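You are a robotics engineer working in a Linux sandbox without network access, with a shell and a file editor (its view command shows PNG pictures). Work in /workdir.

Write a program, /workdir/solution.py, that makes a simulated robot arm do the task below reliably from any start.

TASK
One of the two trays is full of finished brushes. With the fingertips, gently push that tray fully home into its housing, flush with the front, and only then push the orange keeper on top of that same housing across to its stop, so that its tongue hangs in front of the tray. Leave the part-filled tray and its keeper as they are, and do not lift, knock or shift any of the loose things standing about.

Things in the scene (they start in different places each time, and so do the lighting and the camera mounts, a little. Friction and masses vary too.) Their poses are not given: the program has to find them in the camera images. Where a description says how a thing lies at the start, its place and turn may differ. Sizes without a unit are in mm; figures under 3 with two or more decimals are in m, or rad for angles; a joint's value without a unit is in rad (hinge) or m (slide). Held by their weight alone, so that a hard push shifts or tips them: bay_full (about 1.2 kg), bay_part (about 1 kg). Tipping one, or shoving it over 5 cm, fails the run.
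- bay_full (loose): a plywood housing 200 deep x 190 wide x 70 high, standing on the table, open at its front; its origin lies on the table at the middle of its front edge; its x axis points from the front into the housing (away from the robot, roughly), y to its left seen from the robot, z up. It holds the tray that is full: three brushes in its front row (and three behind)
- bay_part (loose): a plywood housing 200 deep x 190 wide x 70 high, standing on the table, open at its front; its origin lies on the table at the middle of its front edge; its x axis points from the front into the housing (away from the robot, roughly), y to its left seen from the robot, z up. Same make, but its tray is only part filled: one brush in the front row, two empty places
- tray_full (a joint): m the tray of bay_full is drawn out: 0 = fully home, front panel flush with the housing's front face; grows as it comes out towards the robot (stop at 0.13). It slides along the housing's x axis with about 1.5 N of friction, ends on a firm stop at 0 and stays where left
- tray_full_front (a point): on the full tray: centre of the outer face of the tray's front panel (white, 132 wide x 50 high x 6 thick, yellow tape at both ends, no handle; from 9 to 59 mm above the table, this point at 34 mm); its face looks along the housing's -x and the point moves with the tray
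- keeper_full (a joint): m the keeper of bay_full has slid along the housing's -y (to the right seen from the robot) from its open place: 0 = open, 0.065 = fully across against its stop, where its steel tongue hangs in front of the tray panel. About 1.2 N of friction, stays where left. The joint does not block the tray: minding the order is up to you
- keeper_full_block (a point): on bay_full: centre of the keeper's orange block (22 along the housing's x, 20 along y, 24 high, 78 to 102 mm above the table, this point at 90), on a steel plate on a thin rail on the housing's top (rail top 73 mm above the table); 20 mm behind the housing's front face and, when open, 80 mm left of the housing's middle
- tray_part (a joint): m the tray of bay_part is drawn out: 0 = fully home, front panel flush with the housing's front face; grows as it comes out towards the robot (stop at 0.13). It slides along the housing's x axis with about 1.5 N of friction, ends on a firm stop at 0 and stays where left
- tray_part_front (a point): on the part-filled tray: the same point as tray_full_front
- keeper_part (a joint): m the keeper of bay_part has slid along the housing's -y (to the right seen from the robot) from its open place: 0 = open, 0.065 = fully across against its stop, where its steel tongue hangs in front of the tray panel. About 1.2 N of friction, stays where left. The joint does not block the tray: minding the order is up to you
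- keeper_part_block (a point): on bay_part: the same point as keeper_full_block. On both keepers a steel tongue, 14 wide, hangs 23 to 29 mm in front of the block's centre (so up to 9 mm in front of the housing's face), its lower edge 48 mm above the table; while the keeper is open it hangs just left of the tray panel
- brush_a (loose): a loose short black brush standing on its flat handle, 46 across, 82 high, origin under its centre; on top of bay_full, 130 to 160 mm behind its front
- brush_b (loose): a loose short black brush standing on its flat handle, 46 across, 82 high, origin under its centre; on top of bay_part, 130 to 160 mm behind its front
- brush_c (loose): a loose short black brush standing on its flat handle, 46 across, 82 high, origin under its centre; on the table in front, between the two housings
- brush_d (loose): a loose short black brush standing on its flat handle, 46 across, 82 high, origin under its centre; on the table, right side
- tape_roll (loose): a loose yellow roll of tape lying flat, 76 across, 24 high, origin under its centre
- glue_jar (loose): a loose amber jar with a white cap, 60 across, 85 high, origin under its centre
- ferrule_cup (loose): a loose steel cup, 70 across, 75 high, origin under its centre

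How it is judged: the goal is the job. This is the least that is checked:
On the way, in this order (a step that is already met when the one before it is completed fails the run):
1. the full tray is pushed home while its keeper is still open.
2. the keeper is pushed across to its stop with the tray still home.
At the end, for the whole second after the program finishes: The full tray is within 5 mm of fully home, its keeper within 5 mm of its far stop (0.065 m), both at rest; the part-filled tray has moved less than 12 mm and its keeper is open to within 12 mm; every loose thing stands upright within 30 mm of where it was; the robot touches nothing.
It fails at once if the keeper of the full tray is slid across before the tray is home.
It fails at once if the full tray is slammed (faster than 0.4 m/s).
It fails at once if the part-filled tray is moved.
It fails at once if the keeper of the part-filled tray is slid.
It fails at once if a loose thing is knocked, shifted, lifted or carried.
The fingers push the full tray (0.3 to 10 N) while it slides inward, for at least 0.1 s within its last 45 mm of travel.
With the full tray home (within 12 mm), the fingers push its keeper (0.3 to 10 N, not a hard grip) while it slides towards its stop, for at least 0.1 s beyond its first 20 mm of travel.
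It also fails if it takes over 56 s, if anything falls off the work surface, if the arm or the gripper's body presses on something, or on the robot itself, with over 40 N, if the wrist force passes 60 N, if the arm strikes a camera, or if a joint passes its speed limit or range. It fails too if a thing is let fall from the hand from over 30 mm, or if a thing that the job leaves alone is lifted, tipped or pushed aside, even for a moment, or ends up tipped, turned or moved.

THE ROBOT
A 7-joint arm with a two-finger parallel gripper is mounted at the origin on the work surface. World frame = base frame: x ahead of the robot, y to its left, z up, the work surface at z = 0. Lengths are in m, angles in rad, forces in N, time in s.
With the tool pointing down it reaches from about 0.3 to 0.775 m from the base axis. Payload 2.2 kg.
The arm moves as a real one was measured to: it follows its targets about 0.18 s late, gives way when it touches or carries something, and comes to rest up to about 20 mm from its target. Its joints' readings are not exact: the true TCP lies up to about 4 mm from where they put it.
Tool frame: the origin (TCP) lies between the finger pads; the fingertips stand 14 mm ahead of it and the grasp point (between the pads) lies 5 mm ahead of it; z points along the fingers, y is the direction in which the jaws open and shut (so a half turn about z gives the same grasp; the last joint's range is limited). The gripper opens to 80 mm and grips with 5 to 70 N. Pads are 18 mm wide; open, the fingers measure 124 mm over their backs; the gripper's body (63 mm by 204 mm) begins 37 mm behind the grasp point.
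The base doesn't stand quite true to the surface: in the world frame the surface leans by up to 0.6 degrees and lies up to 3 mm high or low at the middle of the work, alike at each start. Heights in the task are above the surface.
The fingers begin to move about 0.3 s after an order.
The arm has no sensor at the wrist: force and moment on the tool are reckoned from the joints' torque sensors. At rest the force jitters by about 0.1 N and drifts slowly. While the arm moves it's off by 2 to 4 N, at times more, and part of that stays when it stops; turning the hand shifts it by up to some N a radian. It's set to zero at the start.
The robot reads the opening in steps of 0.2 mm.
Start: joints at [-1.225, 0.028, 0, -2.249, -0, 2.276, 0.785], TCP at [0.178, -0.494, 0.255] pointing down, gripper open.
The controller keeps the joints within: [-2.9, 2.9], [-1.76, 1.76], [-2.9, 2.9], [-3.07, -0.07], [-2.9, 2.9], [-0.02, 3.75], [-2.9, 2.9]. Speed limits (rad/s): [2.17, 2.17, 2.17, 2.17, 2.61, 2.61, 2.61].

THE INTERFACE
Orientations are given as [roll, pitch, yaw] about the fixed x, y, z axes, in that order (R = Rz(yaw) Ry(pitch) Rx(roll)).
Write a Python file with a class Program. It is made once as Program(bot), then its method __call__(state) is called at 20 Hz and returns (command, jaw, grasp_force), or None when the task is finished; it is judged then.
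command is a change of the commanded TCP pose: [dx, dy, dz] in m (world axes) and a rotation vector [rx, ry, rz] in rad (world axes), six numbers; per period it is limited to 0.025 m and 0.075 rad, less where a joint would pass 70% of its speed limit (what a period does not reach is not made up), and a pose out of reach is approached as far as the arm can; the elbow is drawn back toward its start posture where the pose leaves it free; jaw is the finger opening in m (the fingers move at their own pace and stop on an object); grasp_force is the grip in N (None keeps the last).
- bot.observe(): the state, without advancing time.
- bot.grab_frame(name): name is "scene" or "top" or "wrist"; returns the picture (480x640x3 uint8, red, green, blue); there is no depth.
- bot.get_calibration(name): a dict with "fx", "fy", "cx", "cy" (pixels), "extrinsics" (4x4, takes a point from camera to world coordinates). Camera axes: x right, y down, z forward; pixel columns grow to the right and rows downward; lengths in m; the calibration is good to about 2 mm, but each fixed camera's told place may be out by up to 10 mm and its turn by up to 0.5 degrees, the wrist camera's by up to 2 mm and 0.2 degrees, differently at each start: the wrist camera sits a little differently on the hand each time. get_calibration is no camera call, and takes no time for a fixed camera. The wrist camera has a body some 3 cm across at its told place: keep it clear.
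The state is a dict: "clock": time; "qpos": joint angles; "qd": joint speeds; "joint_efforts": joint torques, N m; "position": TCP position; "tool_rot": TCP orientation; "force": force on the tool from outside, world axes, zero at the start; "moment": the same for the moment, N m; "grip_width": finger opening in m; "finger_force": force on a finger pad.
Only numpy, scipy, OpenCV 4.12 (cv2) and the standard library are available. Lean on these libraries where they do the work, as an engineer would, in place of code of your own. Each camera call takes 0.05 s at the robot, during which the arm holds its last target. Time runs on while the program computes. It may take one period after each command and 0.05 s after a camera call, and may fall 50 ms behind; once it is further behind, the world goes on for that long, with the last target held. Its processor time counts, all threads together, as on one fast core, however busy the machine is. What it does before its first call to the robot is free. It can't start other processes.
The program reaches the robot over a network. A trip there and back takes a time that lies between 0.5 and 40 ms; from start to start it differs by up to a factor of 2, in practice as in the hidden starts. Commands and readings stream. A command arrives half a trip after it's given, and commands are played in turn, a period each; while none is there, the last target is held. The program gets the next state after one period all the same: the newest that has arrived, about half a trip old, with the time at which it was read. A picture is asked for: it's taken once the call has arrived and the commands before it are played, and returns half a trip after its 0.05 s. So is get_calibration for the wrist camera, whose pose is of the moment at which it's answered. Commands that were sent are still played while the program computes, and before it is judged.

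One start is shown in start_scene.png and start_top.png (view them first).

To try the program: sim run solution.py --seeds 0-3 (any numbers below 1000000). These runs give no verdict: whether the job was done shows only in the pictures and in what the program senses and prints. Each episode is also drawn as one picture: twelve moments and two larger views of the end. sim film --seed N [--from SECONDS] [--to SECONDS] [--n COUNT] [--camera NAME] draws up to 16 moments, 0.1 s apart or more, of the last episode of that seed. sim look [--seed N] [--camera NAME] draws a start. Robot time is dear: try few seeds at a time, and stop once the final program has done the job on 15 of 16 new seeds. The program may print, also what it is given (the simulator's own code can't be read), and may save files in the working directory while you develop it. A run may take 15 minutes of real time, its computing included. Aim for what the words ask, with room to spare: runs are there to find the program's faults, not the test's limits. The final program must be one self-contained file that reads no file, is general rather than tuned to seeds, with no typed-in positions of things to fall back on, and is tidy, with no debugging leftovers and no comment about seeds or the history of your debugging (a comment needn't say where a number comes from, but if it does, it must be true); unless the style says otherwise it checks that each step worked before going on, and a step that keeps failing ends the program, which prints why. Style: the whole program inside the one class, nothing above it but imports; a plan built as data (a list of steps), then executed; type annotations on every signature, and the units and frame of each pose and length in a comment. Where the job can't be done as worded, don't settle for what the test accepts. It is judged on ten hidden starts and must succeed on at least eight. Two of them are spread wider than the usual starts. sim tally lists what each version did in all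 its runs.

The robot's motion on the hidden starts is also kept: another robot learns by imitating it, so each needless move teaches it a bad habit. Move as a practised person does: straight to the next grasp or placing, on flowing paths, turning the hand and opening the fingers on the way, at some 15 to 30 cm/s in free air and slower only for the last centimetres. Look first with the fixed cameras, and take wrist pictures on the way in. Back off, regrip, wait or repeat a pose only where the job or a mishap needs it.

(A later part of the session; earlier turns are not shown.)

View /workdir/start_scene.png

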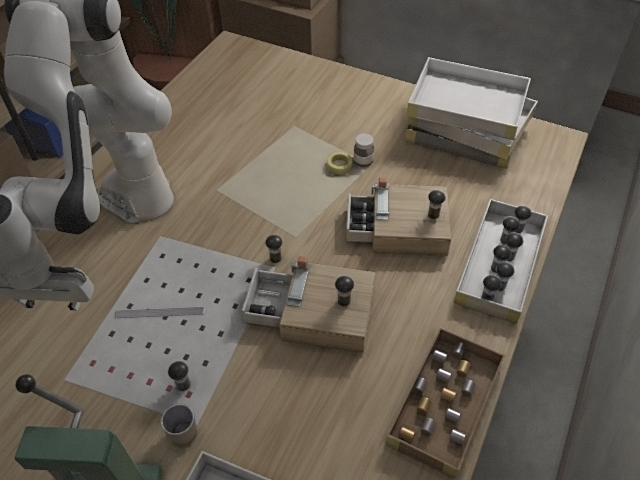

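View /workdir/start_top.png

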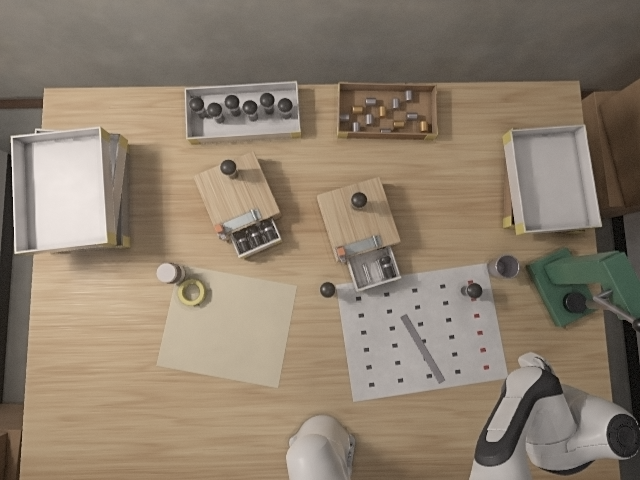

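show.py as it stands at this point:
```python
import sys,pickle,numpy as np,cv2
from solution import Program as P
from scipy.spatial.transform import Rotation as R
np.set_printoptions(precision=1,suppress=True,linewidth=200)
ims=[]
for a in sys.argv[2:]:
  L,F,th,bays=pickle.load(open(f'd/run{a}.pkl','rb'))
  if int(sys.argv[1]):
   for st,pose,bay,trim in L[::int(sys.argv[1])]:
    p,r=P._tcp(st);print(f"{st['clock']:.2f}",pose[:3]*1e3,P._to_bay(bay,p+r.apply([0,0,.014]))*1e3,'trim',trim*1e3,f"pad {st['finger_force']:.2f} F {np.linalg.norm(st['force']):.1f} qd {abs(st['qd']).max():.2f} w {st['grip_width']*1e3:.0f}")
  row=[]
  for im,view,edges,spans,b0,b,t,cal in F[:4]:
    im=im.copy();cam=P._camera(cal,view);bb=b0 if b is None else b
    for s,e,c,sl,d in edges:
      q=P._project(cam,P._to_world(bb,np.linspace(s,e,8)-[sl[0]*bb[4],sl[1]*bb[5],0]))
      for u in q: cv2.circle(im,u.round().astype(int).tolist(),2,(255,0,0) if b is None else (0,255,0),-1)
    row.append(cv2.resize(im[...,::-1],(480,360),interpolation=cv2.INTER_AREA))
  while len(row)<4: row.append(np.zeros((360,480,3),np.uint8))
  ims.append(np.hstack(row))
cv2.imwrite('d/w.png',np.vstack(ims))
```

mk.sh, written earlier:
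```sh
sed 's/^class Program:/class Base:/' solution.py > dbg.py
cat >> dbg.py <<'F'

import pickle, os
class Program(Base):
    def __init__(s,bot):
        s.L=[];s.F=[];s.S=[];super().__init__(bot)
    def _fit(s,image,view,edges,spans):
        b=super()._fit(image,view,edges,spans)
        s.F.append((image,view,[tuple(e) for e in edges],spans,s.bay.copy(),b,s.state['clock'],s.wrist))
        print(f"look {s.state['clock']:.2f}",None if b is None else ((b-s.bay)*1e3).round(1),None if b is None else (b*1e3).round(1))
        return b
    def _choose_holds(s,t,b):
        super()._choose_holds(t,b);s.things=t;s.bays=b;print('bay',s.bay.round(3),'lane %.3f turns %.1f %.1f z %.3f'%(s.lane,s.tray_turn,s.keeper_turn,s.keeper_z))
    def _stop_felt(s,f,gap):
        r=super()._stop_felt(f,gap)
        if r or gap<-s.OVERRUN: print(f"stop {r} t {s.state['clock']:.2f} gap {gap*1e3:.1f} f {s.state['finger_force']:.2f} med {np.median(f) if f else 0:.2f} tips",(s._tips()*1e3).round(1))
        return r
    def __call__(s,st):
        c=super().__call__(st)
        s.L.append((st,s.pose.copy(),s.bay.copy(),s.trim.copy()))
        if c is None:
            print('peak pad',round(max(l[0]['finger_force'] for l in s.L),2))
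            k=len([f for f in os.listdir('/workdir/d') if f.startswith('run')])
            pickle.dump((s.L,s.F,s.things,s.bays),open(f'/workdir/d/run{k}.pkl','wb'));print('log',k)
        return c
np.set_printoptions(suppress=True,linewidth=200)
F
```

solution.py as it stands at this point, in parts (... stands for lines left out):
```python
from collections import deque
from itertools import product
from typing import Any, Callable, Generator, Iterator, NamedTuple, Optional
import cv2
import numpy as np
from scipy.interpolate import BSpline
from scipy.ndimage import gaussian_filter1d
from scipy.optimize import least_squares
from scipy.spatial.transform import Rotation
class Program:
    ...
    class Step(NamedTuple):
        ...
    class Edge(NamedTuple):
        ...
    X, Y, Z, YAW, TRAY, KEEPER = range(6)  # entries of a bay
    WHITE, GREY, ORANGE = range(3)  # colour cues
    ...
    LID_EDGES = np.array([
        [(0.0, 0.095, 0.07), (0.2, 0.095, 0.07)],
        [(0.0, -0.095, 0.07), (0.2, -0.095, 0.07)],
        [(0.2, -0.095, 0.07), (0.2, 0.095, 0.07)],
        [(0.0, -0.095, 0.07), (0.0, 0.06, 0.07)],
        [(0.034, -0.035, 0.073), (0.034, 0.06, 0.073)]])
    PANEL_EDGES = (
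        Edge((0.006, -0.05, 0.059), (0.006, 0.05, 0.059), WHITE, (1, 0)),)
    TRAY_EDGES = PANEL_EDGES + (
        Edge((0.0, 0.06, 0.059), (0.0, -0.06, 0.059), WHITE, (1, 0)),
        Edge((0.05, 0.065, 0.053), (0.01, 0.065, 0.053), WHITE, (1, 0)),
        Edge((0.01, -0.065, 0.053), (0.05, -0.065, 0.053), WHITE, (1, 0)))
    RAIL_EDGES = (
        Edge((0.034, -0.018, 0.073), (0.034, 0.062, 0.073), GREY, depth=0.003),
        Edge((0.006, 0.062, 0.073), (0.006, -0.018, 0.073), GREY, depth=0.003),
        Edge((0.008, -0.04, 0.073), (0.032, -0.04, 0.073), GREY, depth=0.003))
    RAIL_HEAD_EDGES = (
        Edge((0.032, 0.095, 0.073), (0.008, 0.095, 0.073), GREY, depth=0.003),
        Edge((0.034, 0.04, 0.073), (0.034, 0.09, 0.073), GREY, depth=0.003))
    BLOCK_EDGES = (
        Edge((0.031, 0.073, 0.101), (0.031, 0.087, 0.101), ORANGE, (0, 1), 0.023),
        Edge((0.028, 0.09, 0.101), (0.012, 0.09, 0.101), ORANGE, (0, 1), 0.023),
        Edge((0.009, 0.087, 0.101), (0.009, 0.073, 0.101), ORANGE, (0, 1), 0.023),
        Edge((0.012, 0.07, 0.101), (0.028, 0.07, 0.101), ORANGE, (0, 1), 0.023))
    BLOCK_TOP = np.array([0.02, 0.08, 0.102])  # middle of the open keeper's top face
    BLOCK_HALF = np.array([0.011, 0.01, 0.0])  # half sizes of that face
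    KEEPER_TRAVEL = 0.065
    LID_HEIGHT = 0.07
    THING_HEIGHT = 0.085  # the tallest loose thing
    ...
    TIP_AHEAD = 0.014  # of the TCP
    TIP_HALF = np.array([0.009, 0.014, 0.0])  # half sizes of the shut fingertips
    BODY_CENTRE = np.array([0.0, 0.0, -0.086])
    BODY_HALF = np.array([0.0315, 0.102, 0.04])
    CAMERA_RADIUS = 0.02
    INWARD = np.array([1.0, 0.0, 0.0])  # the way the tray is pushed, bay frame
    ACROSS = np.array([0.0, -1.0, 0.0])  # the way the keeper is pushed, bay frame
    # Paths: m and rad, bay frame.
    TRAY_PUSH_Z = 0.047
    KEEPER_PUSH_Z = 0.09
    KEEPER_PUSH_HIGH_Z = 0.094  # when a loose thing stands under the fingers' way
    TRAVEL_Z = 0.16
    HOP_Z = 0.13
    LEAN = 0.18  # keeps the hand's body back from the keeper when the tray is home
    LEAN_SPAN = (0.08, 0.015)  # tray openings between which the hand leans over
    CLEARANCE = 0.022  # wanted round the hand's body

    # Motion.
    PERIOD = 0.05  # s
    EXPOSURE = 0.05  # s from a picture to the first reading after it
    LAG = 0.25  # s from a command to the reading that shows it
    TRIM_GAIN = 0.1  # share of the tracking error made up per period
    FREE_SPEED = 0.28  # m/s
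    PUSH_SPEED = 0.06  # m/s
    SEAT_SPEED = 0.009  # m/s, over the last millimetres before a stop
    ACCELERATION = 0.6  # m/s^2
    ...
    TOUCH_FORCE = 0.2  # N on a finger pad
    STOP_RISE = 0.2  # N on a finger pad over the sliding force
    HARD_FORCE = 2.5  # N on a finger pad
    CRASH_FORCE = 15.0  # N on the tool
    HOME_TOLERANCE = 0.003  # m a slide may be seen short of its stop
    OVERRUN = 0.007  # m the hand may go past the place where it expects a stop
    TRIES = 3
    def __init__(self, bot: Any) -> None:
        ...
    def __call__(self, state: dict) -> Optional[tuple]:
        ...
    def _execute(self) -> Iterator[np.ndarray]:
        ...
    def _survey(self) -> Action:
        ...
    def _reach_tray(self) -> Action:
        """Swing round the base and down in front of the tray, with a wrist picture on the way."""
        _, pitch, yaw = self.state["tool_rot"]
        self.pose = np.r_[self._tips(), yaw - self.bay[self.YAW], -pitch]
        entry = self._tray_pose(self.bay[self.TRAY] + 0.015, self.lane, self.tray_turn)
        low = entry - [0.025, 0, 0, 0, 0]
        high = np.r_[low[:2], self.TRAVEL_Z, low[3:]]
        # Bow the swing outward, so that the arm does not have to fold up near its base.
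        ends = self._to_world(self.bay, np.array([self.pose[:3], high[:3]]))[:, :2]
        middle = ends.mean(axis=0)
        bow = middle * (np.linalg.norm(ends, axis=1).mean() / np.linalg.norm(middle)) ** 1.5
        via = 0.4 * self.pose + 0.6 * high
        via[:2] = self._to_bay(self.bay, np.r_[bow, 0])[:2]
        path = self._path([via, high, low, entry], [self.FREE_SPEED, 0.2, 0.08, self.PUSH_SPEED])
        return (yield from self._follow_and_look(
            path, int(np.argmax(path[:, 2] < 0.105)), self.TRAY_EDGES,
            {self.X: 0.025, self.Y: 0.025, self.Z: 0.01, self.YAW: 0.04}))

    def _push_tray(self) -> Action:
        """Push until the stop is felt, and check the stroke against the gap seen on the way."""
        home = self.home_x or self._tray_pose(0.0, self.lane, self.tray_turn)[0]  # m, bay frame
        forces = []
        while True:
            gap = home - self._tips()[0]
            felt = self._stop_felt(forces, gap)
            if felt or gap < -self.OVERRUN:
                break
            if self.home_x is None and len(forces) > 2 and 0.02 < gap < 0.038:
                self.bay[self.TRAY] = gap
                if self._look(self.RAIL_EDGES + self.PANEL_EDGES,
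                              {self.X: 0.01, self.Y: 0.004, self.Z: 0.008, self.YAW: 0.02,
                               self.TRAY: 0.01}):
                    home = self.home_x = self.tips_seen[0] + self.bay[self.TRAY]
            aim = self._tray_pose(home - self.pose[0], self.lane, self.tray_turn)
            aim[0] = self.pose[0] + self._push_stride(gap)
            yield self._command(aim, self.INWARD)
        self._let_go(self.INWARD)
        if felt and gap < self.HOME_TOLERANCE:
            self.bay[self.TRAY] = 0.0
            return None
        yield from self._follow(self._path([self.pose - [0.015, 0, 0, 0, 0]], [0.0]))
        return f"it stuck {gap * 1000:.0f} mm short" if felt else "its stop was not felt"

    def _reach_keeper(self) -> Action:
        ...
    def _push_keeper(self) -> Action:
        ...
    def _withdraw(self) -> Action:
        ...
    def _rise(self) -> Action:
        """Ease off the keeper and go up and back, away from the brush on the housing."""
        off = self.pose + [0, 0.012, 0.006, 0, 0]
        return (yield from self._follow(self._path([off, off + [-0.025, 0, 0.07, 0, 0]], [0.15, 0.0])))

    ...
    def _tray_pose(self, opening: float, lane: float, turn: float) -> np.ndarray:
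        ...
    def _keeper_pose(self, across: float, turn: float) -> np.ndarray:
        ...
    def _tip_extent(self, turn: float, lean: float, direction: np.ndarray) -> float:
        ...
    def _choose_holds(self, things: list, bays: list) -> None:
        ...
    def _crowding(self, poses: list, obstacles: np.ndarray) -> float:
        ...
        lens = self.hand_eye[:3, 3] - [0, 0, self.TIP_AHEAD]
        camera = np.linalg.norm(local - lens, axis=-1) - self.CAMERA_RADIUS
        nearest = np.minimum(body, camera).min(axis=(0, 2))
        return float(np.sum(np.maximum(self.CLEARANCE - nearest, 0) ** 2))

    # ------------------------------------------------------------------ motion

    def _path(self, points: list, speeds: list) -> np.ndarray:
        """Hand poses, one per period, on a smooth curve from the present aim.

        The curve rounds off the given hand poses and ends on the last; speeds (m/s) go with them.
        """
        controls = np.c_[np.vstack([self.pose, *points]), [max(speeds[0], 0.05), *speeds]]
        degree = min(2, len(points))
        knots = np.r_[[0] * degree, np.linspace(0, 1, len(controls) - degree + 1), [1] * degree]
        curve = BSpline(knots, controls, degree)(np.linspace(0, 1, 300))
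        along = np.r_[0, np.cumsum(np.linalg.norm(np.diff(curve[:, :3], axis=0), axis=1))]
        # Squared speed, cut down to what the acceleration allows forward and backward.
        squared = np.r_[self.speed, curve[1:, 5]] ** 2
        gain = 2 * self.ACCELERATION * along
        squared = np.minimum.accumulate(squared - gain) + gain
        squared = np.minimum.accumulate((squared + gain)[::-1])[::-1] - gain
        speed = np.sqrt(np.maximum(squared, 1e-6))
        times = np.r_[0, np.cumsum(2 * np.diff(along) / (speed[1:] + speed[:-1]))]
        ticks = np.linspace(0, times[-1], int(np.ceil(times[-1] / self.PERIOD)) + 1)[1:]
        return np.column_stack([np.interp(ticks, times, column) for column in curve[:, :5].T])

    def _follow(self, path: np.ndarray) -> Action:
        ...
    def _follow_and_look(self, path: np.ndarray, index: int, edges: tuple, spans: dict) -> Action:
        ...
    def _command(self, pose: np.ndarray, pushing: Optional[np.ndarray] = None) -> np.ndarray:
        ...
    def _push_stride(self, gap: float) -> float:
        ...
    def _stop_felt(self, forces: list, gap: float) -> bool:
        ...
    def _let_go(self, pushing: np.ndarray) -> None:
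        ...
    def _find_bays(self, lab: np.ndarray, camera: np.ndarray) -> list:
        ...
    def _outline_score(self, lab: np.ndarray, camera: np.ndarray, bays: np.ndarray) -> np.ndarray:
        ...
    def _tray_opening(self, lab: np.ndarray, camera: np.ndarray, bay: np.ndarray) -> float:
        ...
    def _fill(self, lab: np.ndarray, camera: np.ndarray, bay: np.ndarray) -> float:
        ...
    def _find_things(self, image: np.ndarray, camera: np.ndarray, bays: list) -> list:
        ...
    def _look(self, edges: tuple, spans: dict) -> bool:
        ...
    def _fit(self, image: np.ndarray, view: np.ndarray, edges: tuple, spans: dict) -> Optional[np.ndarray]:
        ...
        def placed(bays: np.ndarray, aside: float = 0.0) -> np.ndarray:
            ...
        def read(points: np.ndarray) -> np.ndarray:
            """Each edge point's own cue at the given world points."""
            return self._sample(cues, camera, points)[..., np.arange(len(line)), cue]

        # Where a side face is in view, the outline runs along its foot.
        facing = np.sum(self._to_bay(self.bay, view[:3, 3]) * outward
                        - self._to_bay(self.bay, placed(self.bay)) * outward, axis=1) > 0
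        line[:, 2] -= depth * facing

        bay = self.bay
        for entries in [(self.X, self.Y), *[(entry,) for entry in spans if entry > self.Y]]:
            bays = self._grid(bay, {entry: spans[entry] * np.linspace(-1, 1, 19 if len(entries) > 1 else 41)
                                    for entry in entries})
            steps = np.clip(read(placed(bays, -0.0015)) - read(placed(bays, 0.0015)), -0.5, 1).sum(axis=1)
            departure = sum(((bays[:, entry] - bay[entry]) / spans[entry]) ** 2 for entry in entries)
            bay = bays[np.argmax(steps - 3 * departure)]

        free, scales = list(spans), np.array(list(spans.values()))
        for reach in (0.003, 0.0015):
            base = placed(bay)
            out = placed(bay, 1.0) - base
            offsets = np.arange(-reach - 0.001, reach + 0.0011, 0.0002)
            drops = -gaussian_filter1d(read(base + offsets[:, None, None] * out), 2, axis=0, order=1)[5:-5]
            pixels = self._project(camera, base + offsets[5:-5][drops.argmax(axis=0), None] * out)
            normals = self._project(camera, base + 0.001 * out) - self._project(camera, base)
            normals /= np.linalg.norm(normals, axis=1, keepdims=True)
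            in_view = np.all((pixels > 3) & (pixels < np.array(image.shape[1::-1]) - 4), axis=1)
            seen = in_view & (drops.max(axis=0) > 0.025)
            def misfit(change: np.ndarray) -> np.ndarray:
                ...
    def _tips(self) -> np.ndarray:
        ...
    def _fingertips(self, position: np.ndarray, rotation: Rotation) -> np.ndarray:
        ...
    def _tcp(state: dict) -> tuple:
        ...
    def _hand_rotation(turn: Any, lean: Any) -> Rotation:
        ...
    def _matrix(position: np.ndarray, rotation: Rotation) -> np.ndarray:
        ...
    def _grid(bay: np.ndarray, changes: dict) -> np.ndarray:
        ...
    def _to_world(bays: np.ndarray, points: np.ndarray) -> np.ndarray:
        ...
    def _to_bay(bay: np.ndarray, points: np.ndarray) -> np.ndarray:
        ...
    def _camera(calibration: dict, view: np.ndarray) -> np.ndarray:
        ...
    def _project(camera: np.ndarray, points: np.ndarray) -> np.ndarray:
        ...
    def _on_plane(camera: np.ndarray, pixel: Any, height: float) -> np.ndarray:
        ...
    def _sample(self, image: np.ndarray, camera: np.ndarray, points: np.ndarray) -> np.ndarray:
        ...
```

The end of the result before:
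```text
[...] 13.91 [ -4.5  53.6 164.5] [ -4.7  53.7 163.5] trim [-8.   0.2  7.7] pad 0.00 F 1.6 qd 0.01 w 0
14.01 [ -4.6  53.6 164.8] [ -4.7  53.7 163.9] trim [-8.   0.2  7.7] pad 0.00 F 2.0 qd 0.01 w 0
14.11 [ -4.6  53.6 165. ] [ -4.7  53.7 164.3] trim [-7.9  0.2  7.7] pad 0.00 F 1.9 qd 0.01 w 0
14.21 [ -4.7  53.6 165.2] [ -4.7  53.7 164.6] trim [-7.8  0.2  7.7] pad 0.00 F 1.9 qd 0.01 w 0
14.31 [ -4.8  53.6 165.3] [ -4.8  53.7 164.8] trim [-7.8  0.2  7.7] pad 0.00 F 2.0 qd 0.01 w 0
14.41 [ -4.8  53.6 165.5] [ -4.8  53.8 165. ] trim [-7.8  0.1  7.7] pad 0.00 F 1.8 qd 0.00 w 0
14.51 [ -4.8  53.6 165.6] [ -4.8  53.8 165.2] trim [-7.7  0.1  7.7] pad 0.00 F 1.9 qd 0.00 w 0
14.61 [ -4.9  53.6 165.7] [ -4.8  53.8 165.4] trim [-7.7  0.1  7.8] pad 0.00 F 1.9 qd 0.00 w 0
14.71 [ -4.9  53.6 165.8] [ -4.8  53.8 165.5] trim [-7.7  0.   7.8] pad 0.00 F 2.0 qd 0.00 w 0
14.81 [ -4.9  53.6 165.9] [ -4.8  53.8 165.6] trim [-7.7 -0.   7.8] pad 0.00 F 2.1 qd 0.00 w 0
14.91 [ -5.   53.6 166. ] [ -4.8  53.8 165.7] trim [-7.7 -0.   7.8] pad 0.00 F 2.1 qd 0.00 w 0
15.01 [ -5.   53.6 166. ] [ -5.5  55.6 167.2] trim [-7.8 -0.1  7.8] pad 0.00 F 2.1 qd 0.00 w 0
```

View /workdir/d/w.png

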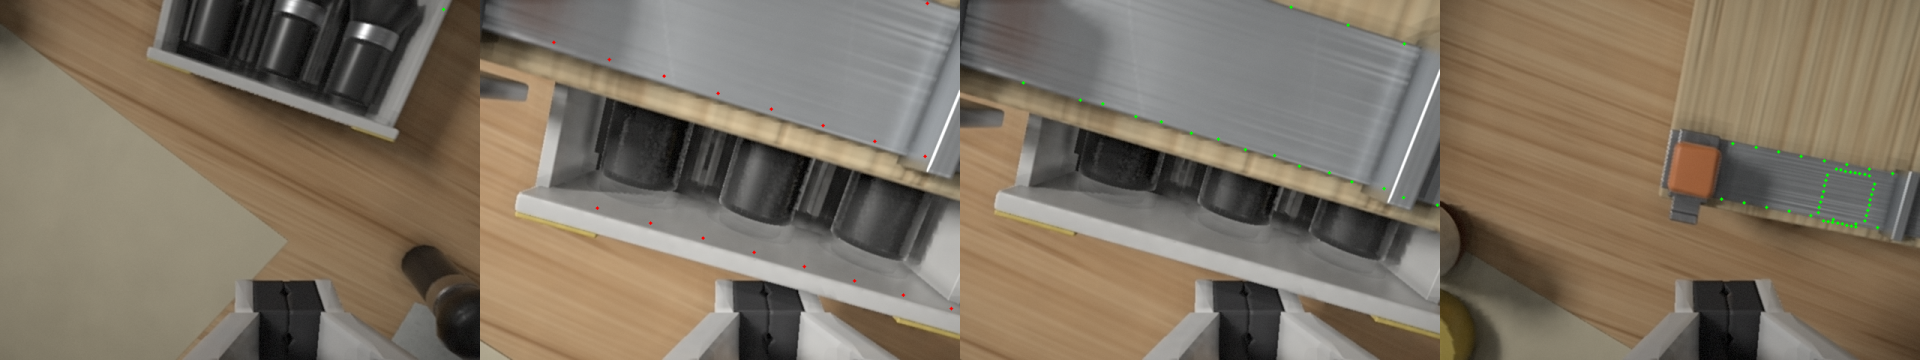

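```bash
cd /workdir; python3 - <<'E'
s=open('solution.py').read()
def r(a,b):
    global s
    assert s.count(a)==1,a
    s=s.replace(a,b)
r("""WHITE, (1, 0)),)
    TRAY_EDGES = PANEL_EDGES + (
        Edge((0.0, 0.06, 0.059), (0.0, -0.06, 0.059), WHITE, (1, 0)),
""","""WHITE, (1, 0)),
        Edge((0.0, 0.06, 0.059), (0.0, -0.06, 0.059), WHITE, (1, 0)))
    TRAY_EDGES = PANEL_EDGES + (
""")
r("Edge((0.05, 0.065, 0.053), (0.01,","Edge((0.04, 0.065, 0.053), (0.01,")
r("(0.05, -0.065, 0.053)","(0.04, -0.065, 0.053)")
r("EXPOSURE = 0.05 ","EXPOSURE = 0.035 ")
r("LEAN_SPAN = (0.08, 0.015)","LEAN_SPAN = (0.085, 0.025)")
r("0.02 < gap < 0.038","0.016 < gap < 0.032")
r("self.bay[self.TRAY] + 0.015, self.lane","self.bay[self.TRAY] + 0.013, self.lane")
r("""        low = entry - [0.025, 0, 0, 0, 0]
        high = np.r_[low[:2], self.TRAVEL_Z, low[3:]]""","""        low = entry - [0.022, 0, 0, 0, 0]
        high = entry + [-0.008, 0, self.TRAVEL_Z - self.TRAY_PUSH_Z, 0, 0]""")
r("[self.pose - [0.015, 0, 0, 0, 0]], [0.0]))","[self.pose - [0.015, 0, 0, 0, 0]], [0.08], halt=True))")
r("""        return (yield from self._follow(self._path([off, off + [-0.025, 0, 0.07, 0, 0]], [0.15, 0.0])))""",
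"""        clear = off + [-0.025, 0, 0.08, 0, 0]
        return (yield from self._follow(self._path([off, clear], [0.15, 0.18], halt=True)))""")
r("def _path(self, points: list, speeds: list)","def _path(self, points: list, speeds: list, halt: bool = False)")
r("""ends on the last; speeds (m/s) go with them.
""","""ends on the last, at rest if halt is set.
        speeds (m/s) go with the poses.
""")
r("[max(speeds[0], 0.05), *speeds]","[speeds[0], *speeds]")
r("np.r_[self.speed, curve[1:, 5]] ** 2","np.r_[self.speed, curve[1:-1, 5], 0.0 if halt else speeds[-1]] ** 2")
r("np.clip(read(placed(bays, -0.0015)) - read(placed(bays, 0.0015)), -0.5, 1).sum(axis=1)","np.tanh(2 * (read(placed(bays, -0.0015)) - read(placed(bays, 0.0015)))).sum(axis=1)")
r("seen = in_view & (drops.max(axis=0) > 0.025)","seen = in_view & (drops.max(axis=0) > 0.015)")
open('solution.py','w').write(s)
E
sed -i 's/s.bay.copy(),b,s.state/s.bay.copy(),None if b is None else b.copy(),s.state/' mk.sh; sh mk.sh; sim run dbg.py --seeds 0,5,9,11 || sim run dbg.py --seeds 8-11; python3 show.py 0 1 2 3 4
```

View /workdir/d/w.png

```text
seed 0: ran (14.37 s, 0.16 s of it while the program computed)
  peaks (forces smoothed over 0.04 s; joint_speed as a share of its limit): {'wrist_N': 3.33, 'joint_speed': 0.23}
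  printed:
    bay [ 0.53   0.218  0.    -0.207  0.089  0.   ] lane -0.005 turns 0.3 0.1 z 0.090
    look 4.33 [ -9.1  -6.2  -4.7 -14.    0.    0. ] [ 520.4  211.5   -4.7 -220.7   89.     0. ]
    look 6.60 [-0.3  0.3  5.7  2.  -0.7  0. ] [ 520.1  211.8    1.1 -218.7   30.3    0. ]
    stop True t 7.80 gap -1.1 f 1.47 med 0.82 tips [-9.8 -5.3 46.8]
    look 9.28 [ 2.8  3.5 -3.2 10.2  0.   0. ] [ 522.9  215.2   -2.1 -208.4    0.     0. ]
    stop True t 12.12 gap -0.5 f 1.22 med 0.66 tips [18.  39.3 90.4]
    look 13.06 [ -2.   -1.3   2.3 -29.    0.   -1.2] [ 520.8  213.9    0.2 -237.5    0.    63.8]
    Done: the full tray is home and its keeper is across.
    peak pad 2.41
    log 3
seed 5: ran (11.52 s, 0.17 s of it while the program computed)
  peaks (forces smoothed over 0.04 s; joint_speed as a share of its limit): {'wrist_N': 3.99, 'joint_speed': 0.28}
  printed:
    bay [ 0.508 -0.122  0.     0.027  0.099  0.   ] lane -0.005 turns 0.3 0.1 z 0.090
    look 2.55 [  1.9  -7.7  -3.7 -17.4   0.    0. ] [ 509.7 -129.9   -3.7    9.3   99.     0. ]
    look 5.03 [ 5.1  0.3 -1.5  9.1  3.9  0. ] [ 514.8 -129.6   -5.3   18.4   33.9    0. ]
    stop True t 5.68 gap 1.6 f 1.88 med 0.86 tips [-12.6  -5.2  47. ]
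    look 7.17 [ -6.    3.8 -10.  -12.    0.    0. ] [ 508.8 -125.8  -15.3    6.4    0.     0. ]
    stop True t 9.27 gap 6.2 f 1.73 med 0.92 tips [22.4 46.  90.2]
    look 10.20 [ 2.4 -1.7 12.2 -2.4  0.   6.3] [ 511.2 -127.4   -3.1    4.1    0.    65.1]
    Done: the full tray is home and its keeper is across.
    peak pad 1.88
    log 1
seed 9: ran (12.11 s, 0.19 s of it while the program computed)
  peaks (forces smoothed over 0.04 s; joint_speed as a share of its limit): {'wrist_N': 4.17, 'joint_speed': 0.3}
  printed:
    bay [ 0.522 -0.067  0.     0.42   0.074  0.   ] lane -0.005 turns 0.3 0.1 z 0.090
    look 2.71 [-8.2 -8.8 -2.8 -7.4  0.   0. ] [514.2 -76.1  -2.8 412.6  74.    0. ]
    look 4.74 None None
    look 4.87 None None
    look 4.99 [ 1.9  0.2  6.5 -3.1  0.3  0. ] [516.2 -75.9   3.6 409.4  19.8   0. ]
    stop True t 6.19 gap -1.9 f 1.18 med 0.81 tips [-11.1  -5.3  45.2]
    look 7.67 [ -6.7   2.5 -19.9  -1.7   0.    0. ] [509.4 -73.4 -16.3 407.7   0.    0. ]
    stop True t 9.88 gap 4.8 f 2.16 med 1.09 tips [20.6 44.6 90.4]
    look 10.80 [  2.2  -1.7  14.7 -14.3   0.    4.8] [511.6 -75.1  -1.6 393.4   0.   65. ]
    Done: the full tray is home and its keeper is across.
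    peak pad 2.25
    log 4
seed 11: ran (11.92 s, 0.18 s of it while the program computed)
  peaks (forces smoothed over 0.04 s; joint_speed as a share of its limit): {'wrist_N': 5.21, 'joint_speed': 0.2}
  printed:
    bay [ 0.545  0.245  0.    -0.42   0.097  0.   ] lane -0.025 turns 0.3 0.1 z 0.090
    look 4.61 [  9.7  -1.9  -7.5 -28.1   0.    0. ] [ 554.9  243.4   -7.5 -448.1   97.     0. ]
    stop True t 5.76 gap 94.5 f 2.83 med 0.00 tips [-107.1  -22.    46.5]
    Could not push the tray home: it stuck 95 mm short. Trying again.
    look 7.99 [ 1.4 -1.9 -3.7 -5.2  4.9  0. ] [ 556.2  241.5  -11.2 -453.2   34.1    0. ]
    stop True t 8.69 gap 3.6 f 2.23 med 0.85 tips [-10.5 -21.5  49. ]
    Could not push the tray home: it stuck 4 mm short. Trying again.
    stop True t 10.24 gap 3.6 f 1.01 med 0.71 tips [-10.5 -26.2  45.8]
    Stopped: could not push the tray home: it stuck 4 mm short.
    peak pad 2.83
    log 2
seed 0 drawn, picture: /workdir/pics/film_18_0.png
seed 5 drawn, picture: /workdir/pics/film_18_5.png
seed 9 drawn, picture: /workdir/pics/film_18_9.png
seed 11 drawn, picture: /workdir/pics/film_18_11.png
4 run
```

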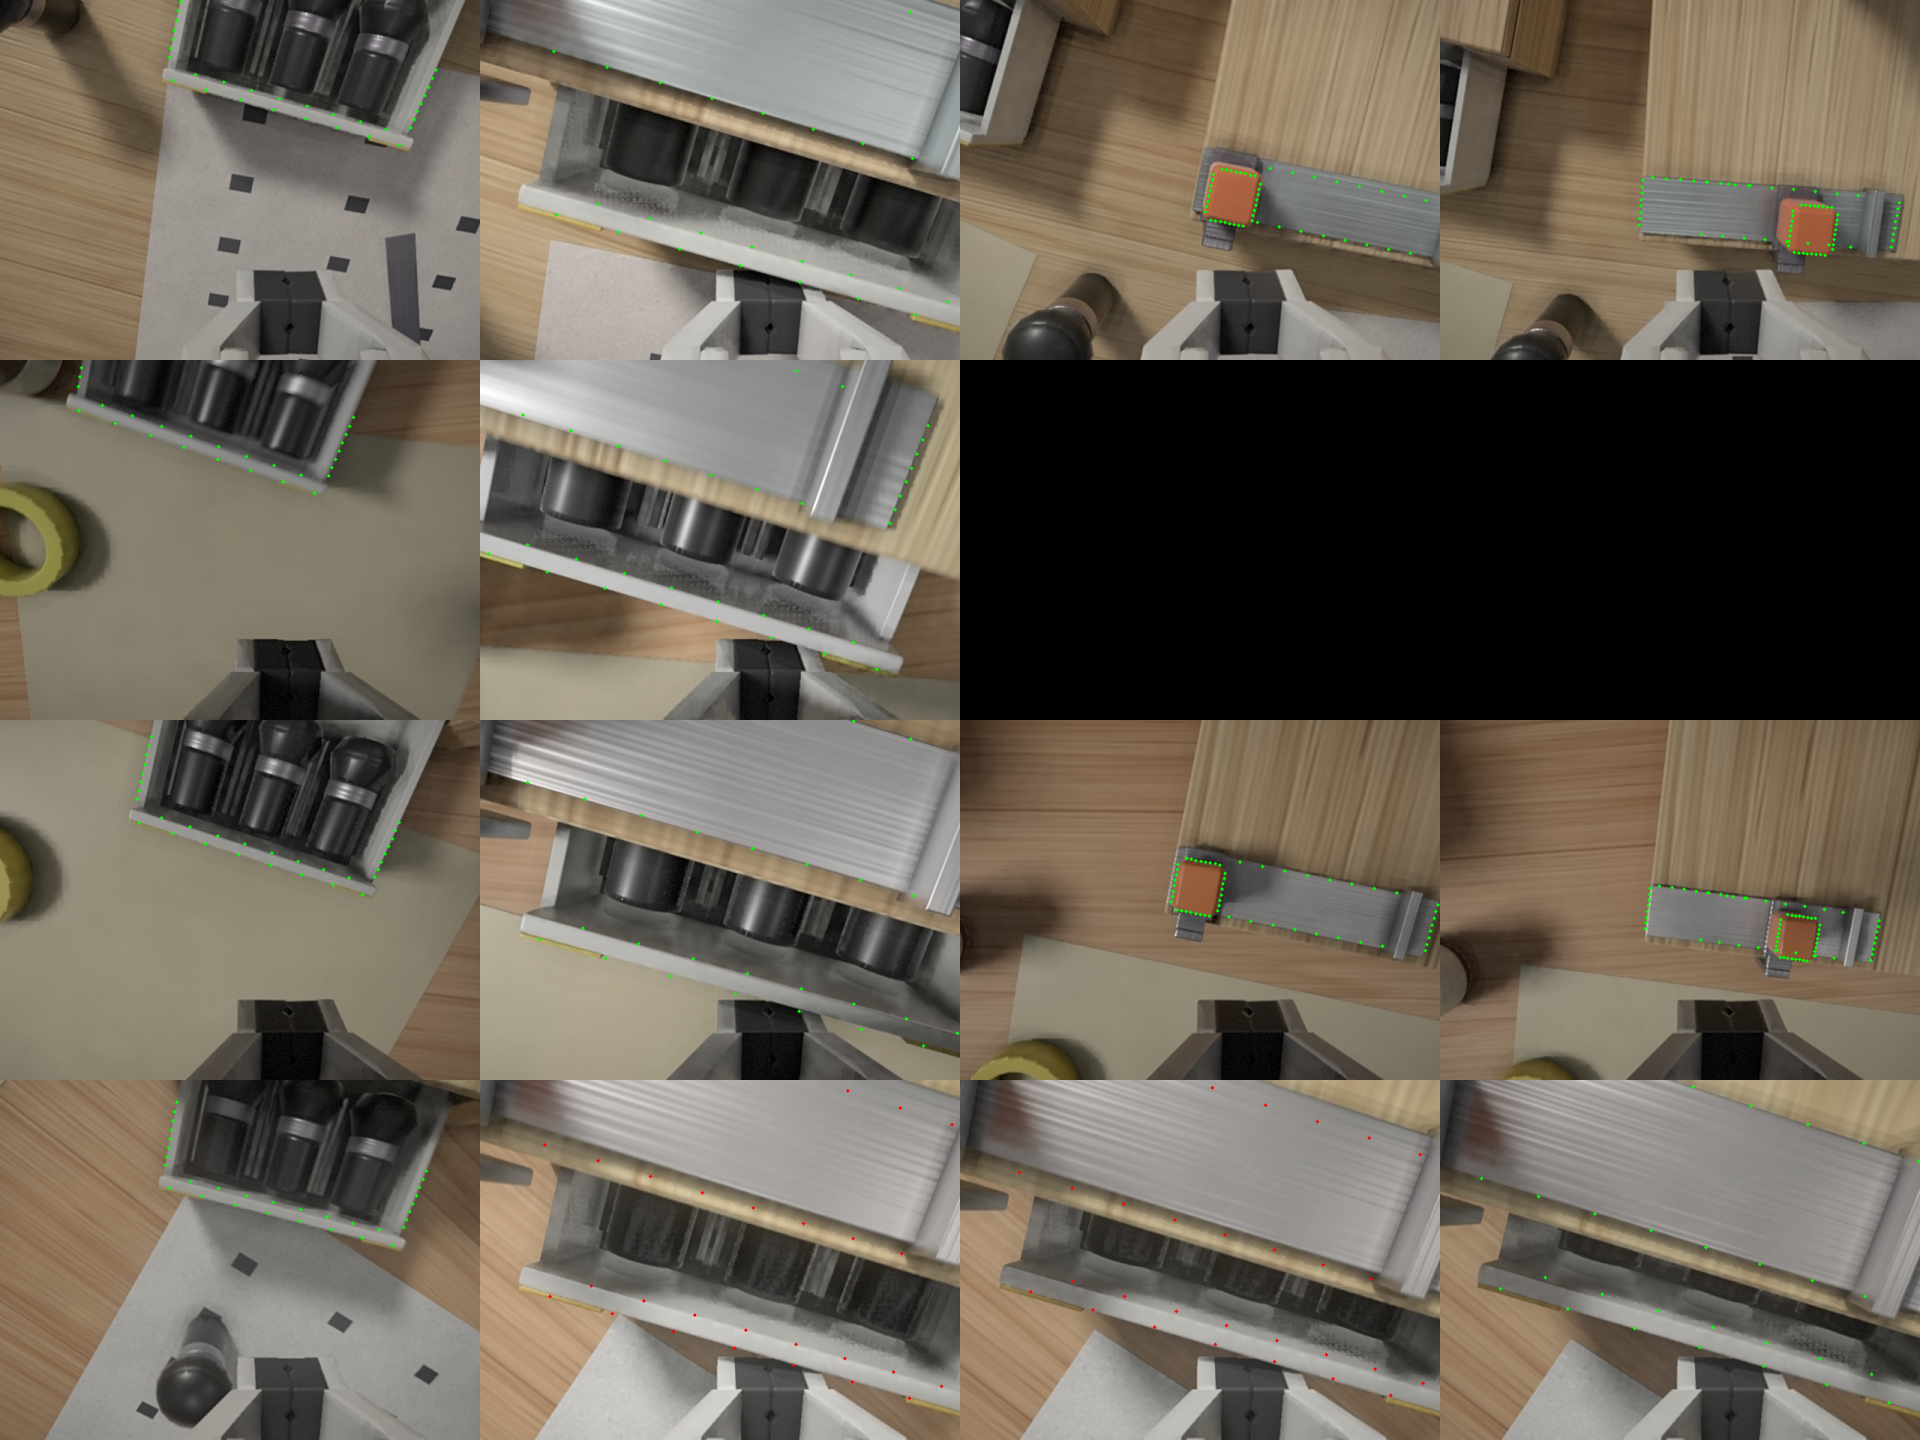

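```bash
cd /workdir; python3 show.py 1 2 | sed -n '84,112p'; cat > z.py <<'E'
import pickle,numpy as np,cv2
ims=[]
for k,i in ((1,2),(4,4),(3,2)):
  L,F,th,bays=pickle.load(open(f'd/run{k}.pkl','rb'))
  im=F[i][0][150:400,220:640].astype(np.float32);r,g,b=cv2.split(cv2.GaussianBlur(im,(3,3),0));t=r+g+b+20
  row=[im[...,::-1]]+[cv2.merge([np.clip(c,0,255)]*3) for c in ((b-r)/t/.18*128+220,(r-g)/t/.15*128+20)]
  ims.append(cv2.resize(np.hstack(row),None,fx=1.5,fy=1.5))
cv2.imwrite('d/c.png',np.vstack(ims))
E
python3 z.py
```

View /workdir/d/c.png

```text
4.42 [-135.2  -26.4  112.9] [-113.6  -56.3  147.6] trim [ 0.8 -3.8  2.2] pad 0.00 F 4.2 qd 0.37 w 0
4.47 [-137.3  -25.1  106.1] [-119.8  -51.2  143.4] trim [ 1.7 -3.6  1.5] pad 0.00 F 4.2 qd 0.38 w 0
4.53 [-138.2  -25.    99.3] [-133.8  -52.7  146. ] trim [ 2.6 -3.2  1.3] pad 0.00 F 4.3 qd 0.38 w 0
4.66 [-138.8  -25.    92.7] [-146.   -44.3  129.9] trim [ 3.5 -2.6  1.1] pad 0.00 F 4.4 qd 0.34 w 0
4.71 [-139.2  -25.    86.6] [-148.9  -42.8  123.7] trim [ 4.3 -1.8  0.8] pad 0.00 F 4.5 qd 0.31 w 0
4.76 [-139.4  -25.    80.7] [-150.2  -42.   118.4] trim [ 5.1 -1.1  0.5] pad 0.00 F 3.8 qd 0.29 w 0
4.81 [-139.3  -25.    75.2] [-149.7  -41.2  113.5] trim [ 5.9 -0.3  0.3] pad 0.00 F 4.0 qd 0.31 w 0
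4.86 [-139.  -25.   70.] [-148.   -40.2  108.4] trim [6.6 0.4 0.4] pad 0.00 F 4.3 qd 0.35 w 0
4.91 [-138.4  -25.    65.1] [-145.9  -39.1  102.7] trim [7.1 1.3 0.3] pad 0.00 F 3.9 qd 0.39 w 0
4.96 [-137.4  -25.    60.6] [-143.9  -37.9   96.6] trim [7.6 2.1 0.2] pad 0.00 F 3.3 qd 0.42 w 0
5.01 [-135.9  -25.    56.6] [-142.1  -36.6   90. ] trim [7.9 3.  0.1] pad 0.00 F 2.8 qd 0.42 w 0
5.06 [-134.1  -25.    53.1] [-140.7  -35.2   83.4] trim [ 8.1  3.8 -0.1] pad 0.00 F 3.5 qd 0.42 w 0
5.11 [-131.7  -25.    50.3] [-139.4  -33.8   76.9] trim [ 8.3  4.5 -0.3] pad 0.00 F 2.4 qd 0.41 w 0
5.16 [-128.8  -25.    48.3] [-138.2  -32.3   70.7] trim [ 8.4  5.2 -0.5] pad 0.00 F 2.6 qd 0.38 w 0
5.21 [-125.8  -25.    47.3] [-137.   -31.    65.1] trim [ 8.4  5.8 -0.7] pad 0.00 F 2.4 qd 0.35 w 0
5.26 [-122.7  -25.    47. ] [-135.6  -29.7   60. ] trim [ 8.5  6.2 -0.9] pad 0.00 F 2.9 qd 0.31 w 0
5.31 [-119.7  -25.    47. ] [-134.   -28.4   55.7] trim [ 8.6  6.5 -1.1] pad 0.00 F 1.9 qd 0.27 w 0
5.36 [-116.7  -25.    47. ] [-131.9  -27.3   52.1] trim [ 8.7  6.7 -1.2] pad 0.00 F 1.3 qd 0.24 w 0
5.41 [-113.7  -25.    47. ] [-129.5  -26.4   49.4] trim [ 8.8  6.8 -1.3] pad 0.00 F 1.9 qd 0.19 w 0
5.46 [-110.7  -25.    47. ] [-126.7  -25.5   47.5] trim [ 8.8  6.8 -1.3] pad 0.00 F 1.3 qd 0.17 w 0
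5.51 [-107.7  -25.    47. ] [-123.6  -24.6   46.5] trim [ 8.7  6.7 -1.2] pad 0.00 F 0.8 qd 0.16 w 0
5.56 [-104.7  -25.    47. ] [-120.4  -23.7   46. ] trim [ 8.7  6.6 -1.1] pad 0.00 F 0.6 qd 0.14 w 0
5.61 [-101.7  -25.    47. ] [-117.   -23.    45.9] trim [ 8.6  6.4 -1. ] pad 0.00 F 1.3 qd 0.12 w 0
5.66 [-98.7 -25.   47. ] [-113.7  -22.5   46. ] trim [ 8.5  6.2 -0.9] pad 0.00 F 1.8 qd 0.11 w 0
5.71 [-95.7 -25.   47. ] [-110.4  -22.2   46.2] trim [ 8.4  6.  -0.8] pad 0.00 F 1.3 qd 0.10 w 0
5.76 [-109.8  -25.    47. ] [-107.1  -22.    46.5] trim [ 3.9  8.1 -0.8] pad 2.83 F 2.2 qd 0.08 w 0
5.81 [-111.7  -25.    47. ] [-104.7  -22.    46.4] trim [ 3.3  8.1 -0.8] pad 0.99 F 1.3 qd 0.08 w 0
5.86 [-114.8  -25.    47. ] [-102.5  -21.9   46.3] trim [ 2.5  8.1 -0.7] pad 0.88 F 1.7 qd 0.08 w 0
5.91 [-118.4  -25.    47. ] [-101.4  -22.    46.2] trim [ 1.6  8.2 -0.6] pad 0.28 F 4.4 qd 0.06 w 0
[ WARN:0@0.077] global loadsave.cpp:1063 imwrite_ Unsupported depth image for selected encoder is fallbacked to CV_8U.
```

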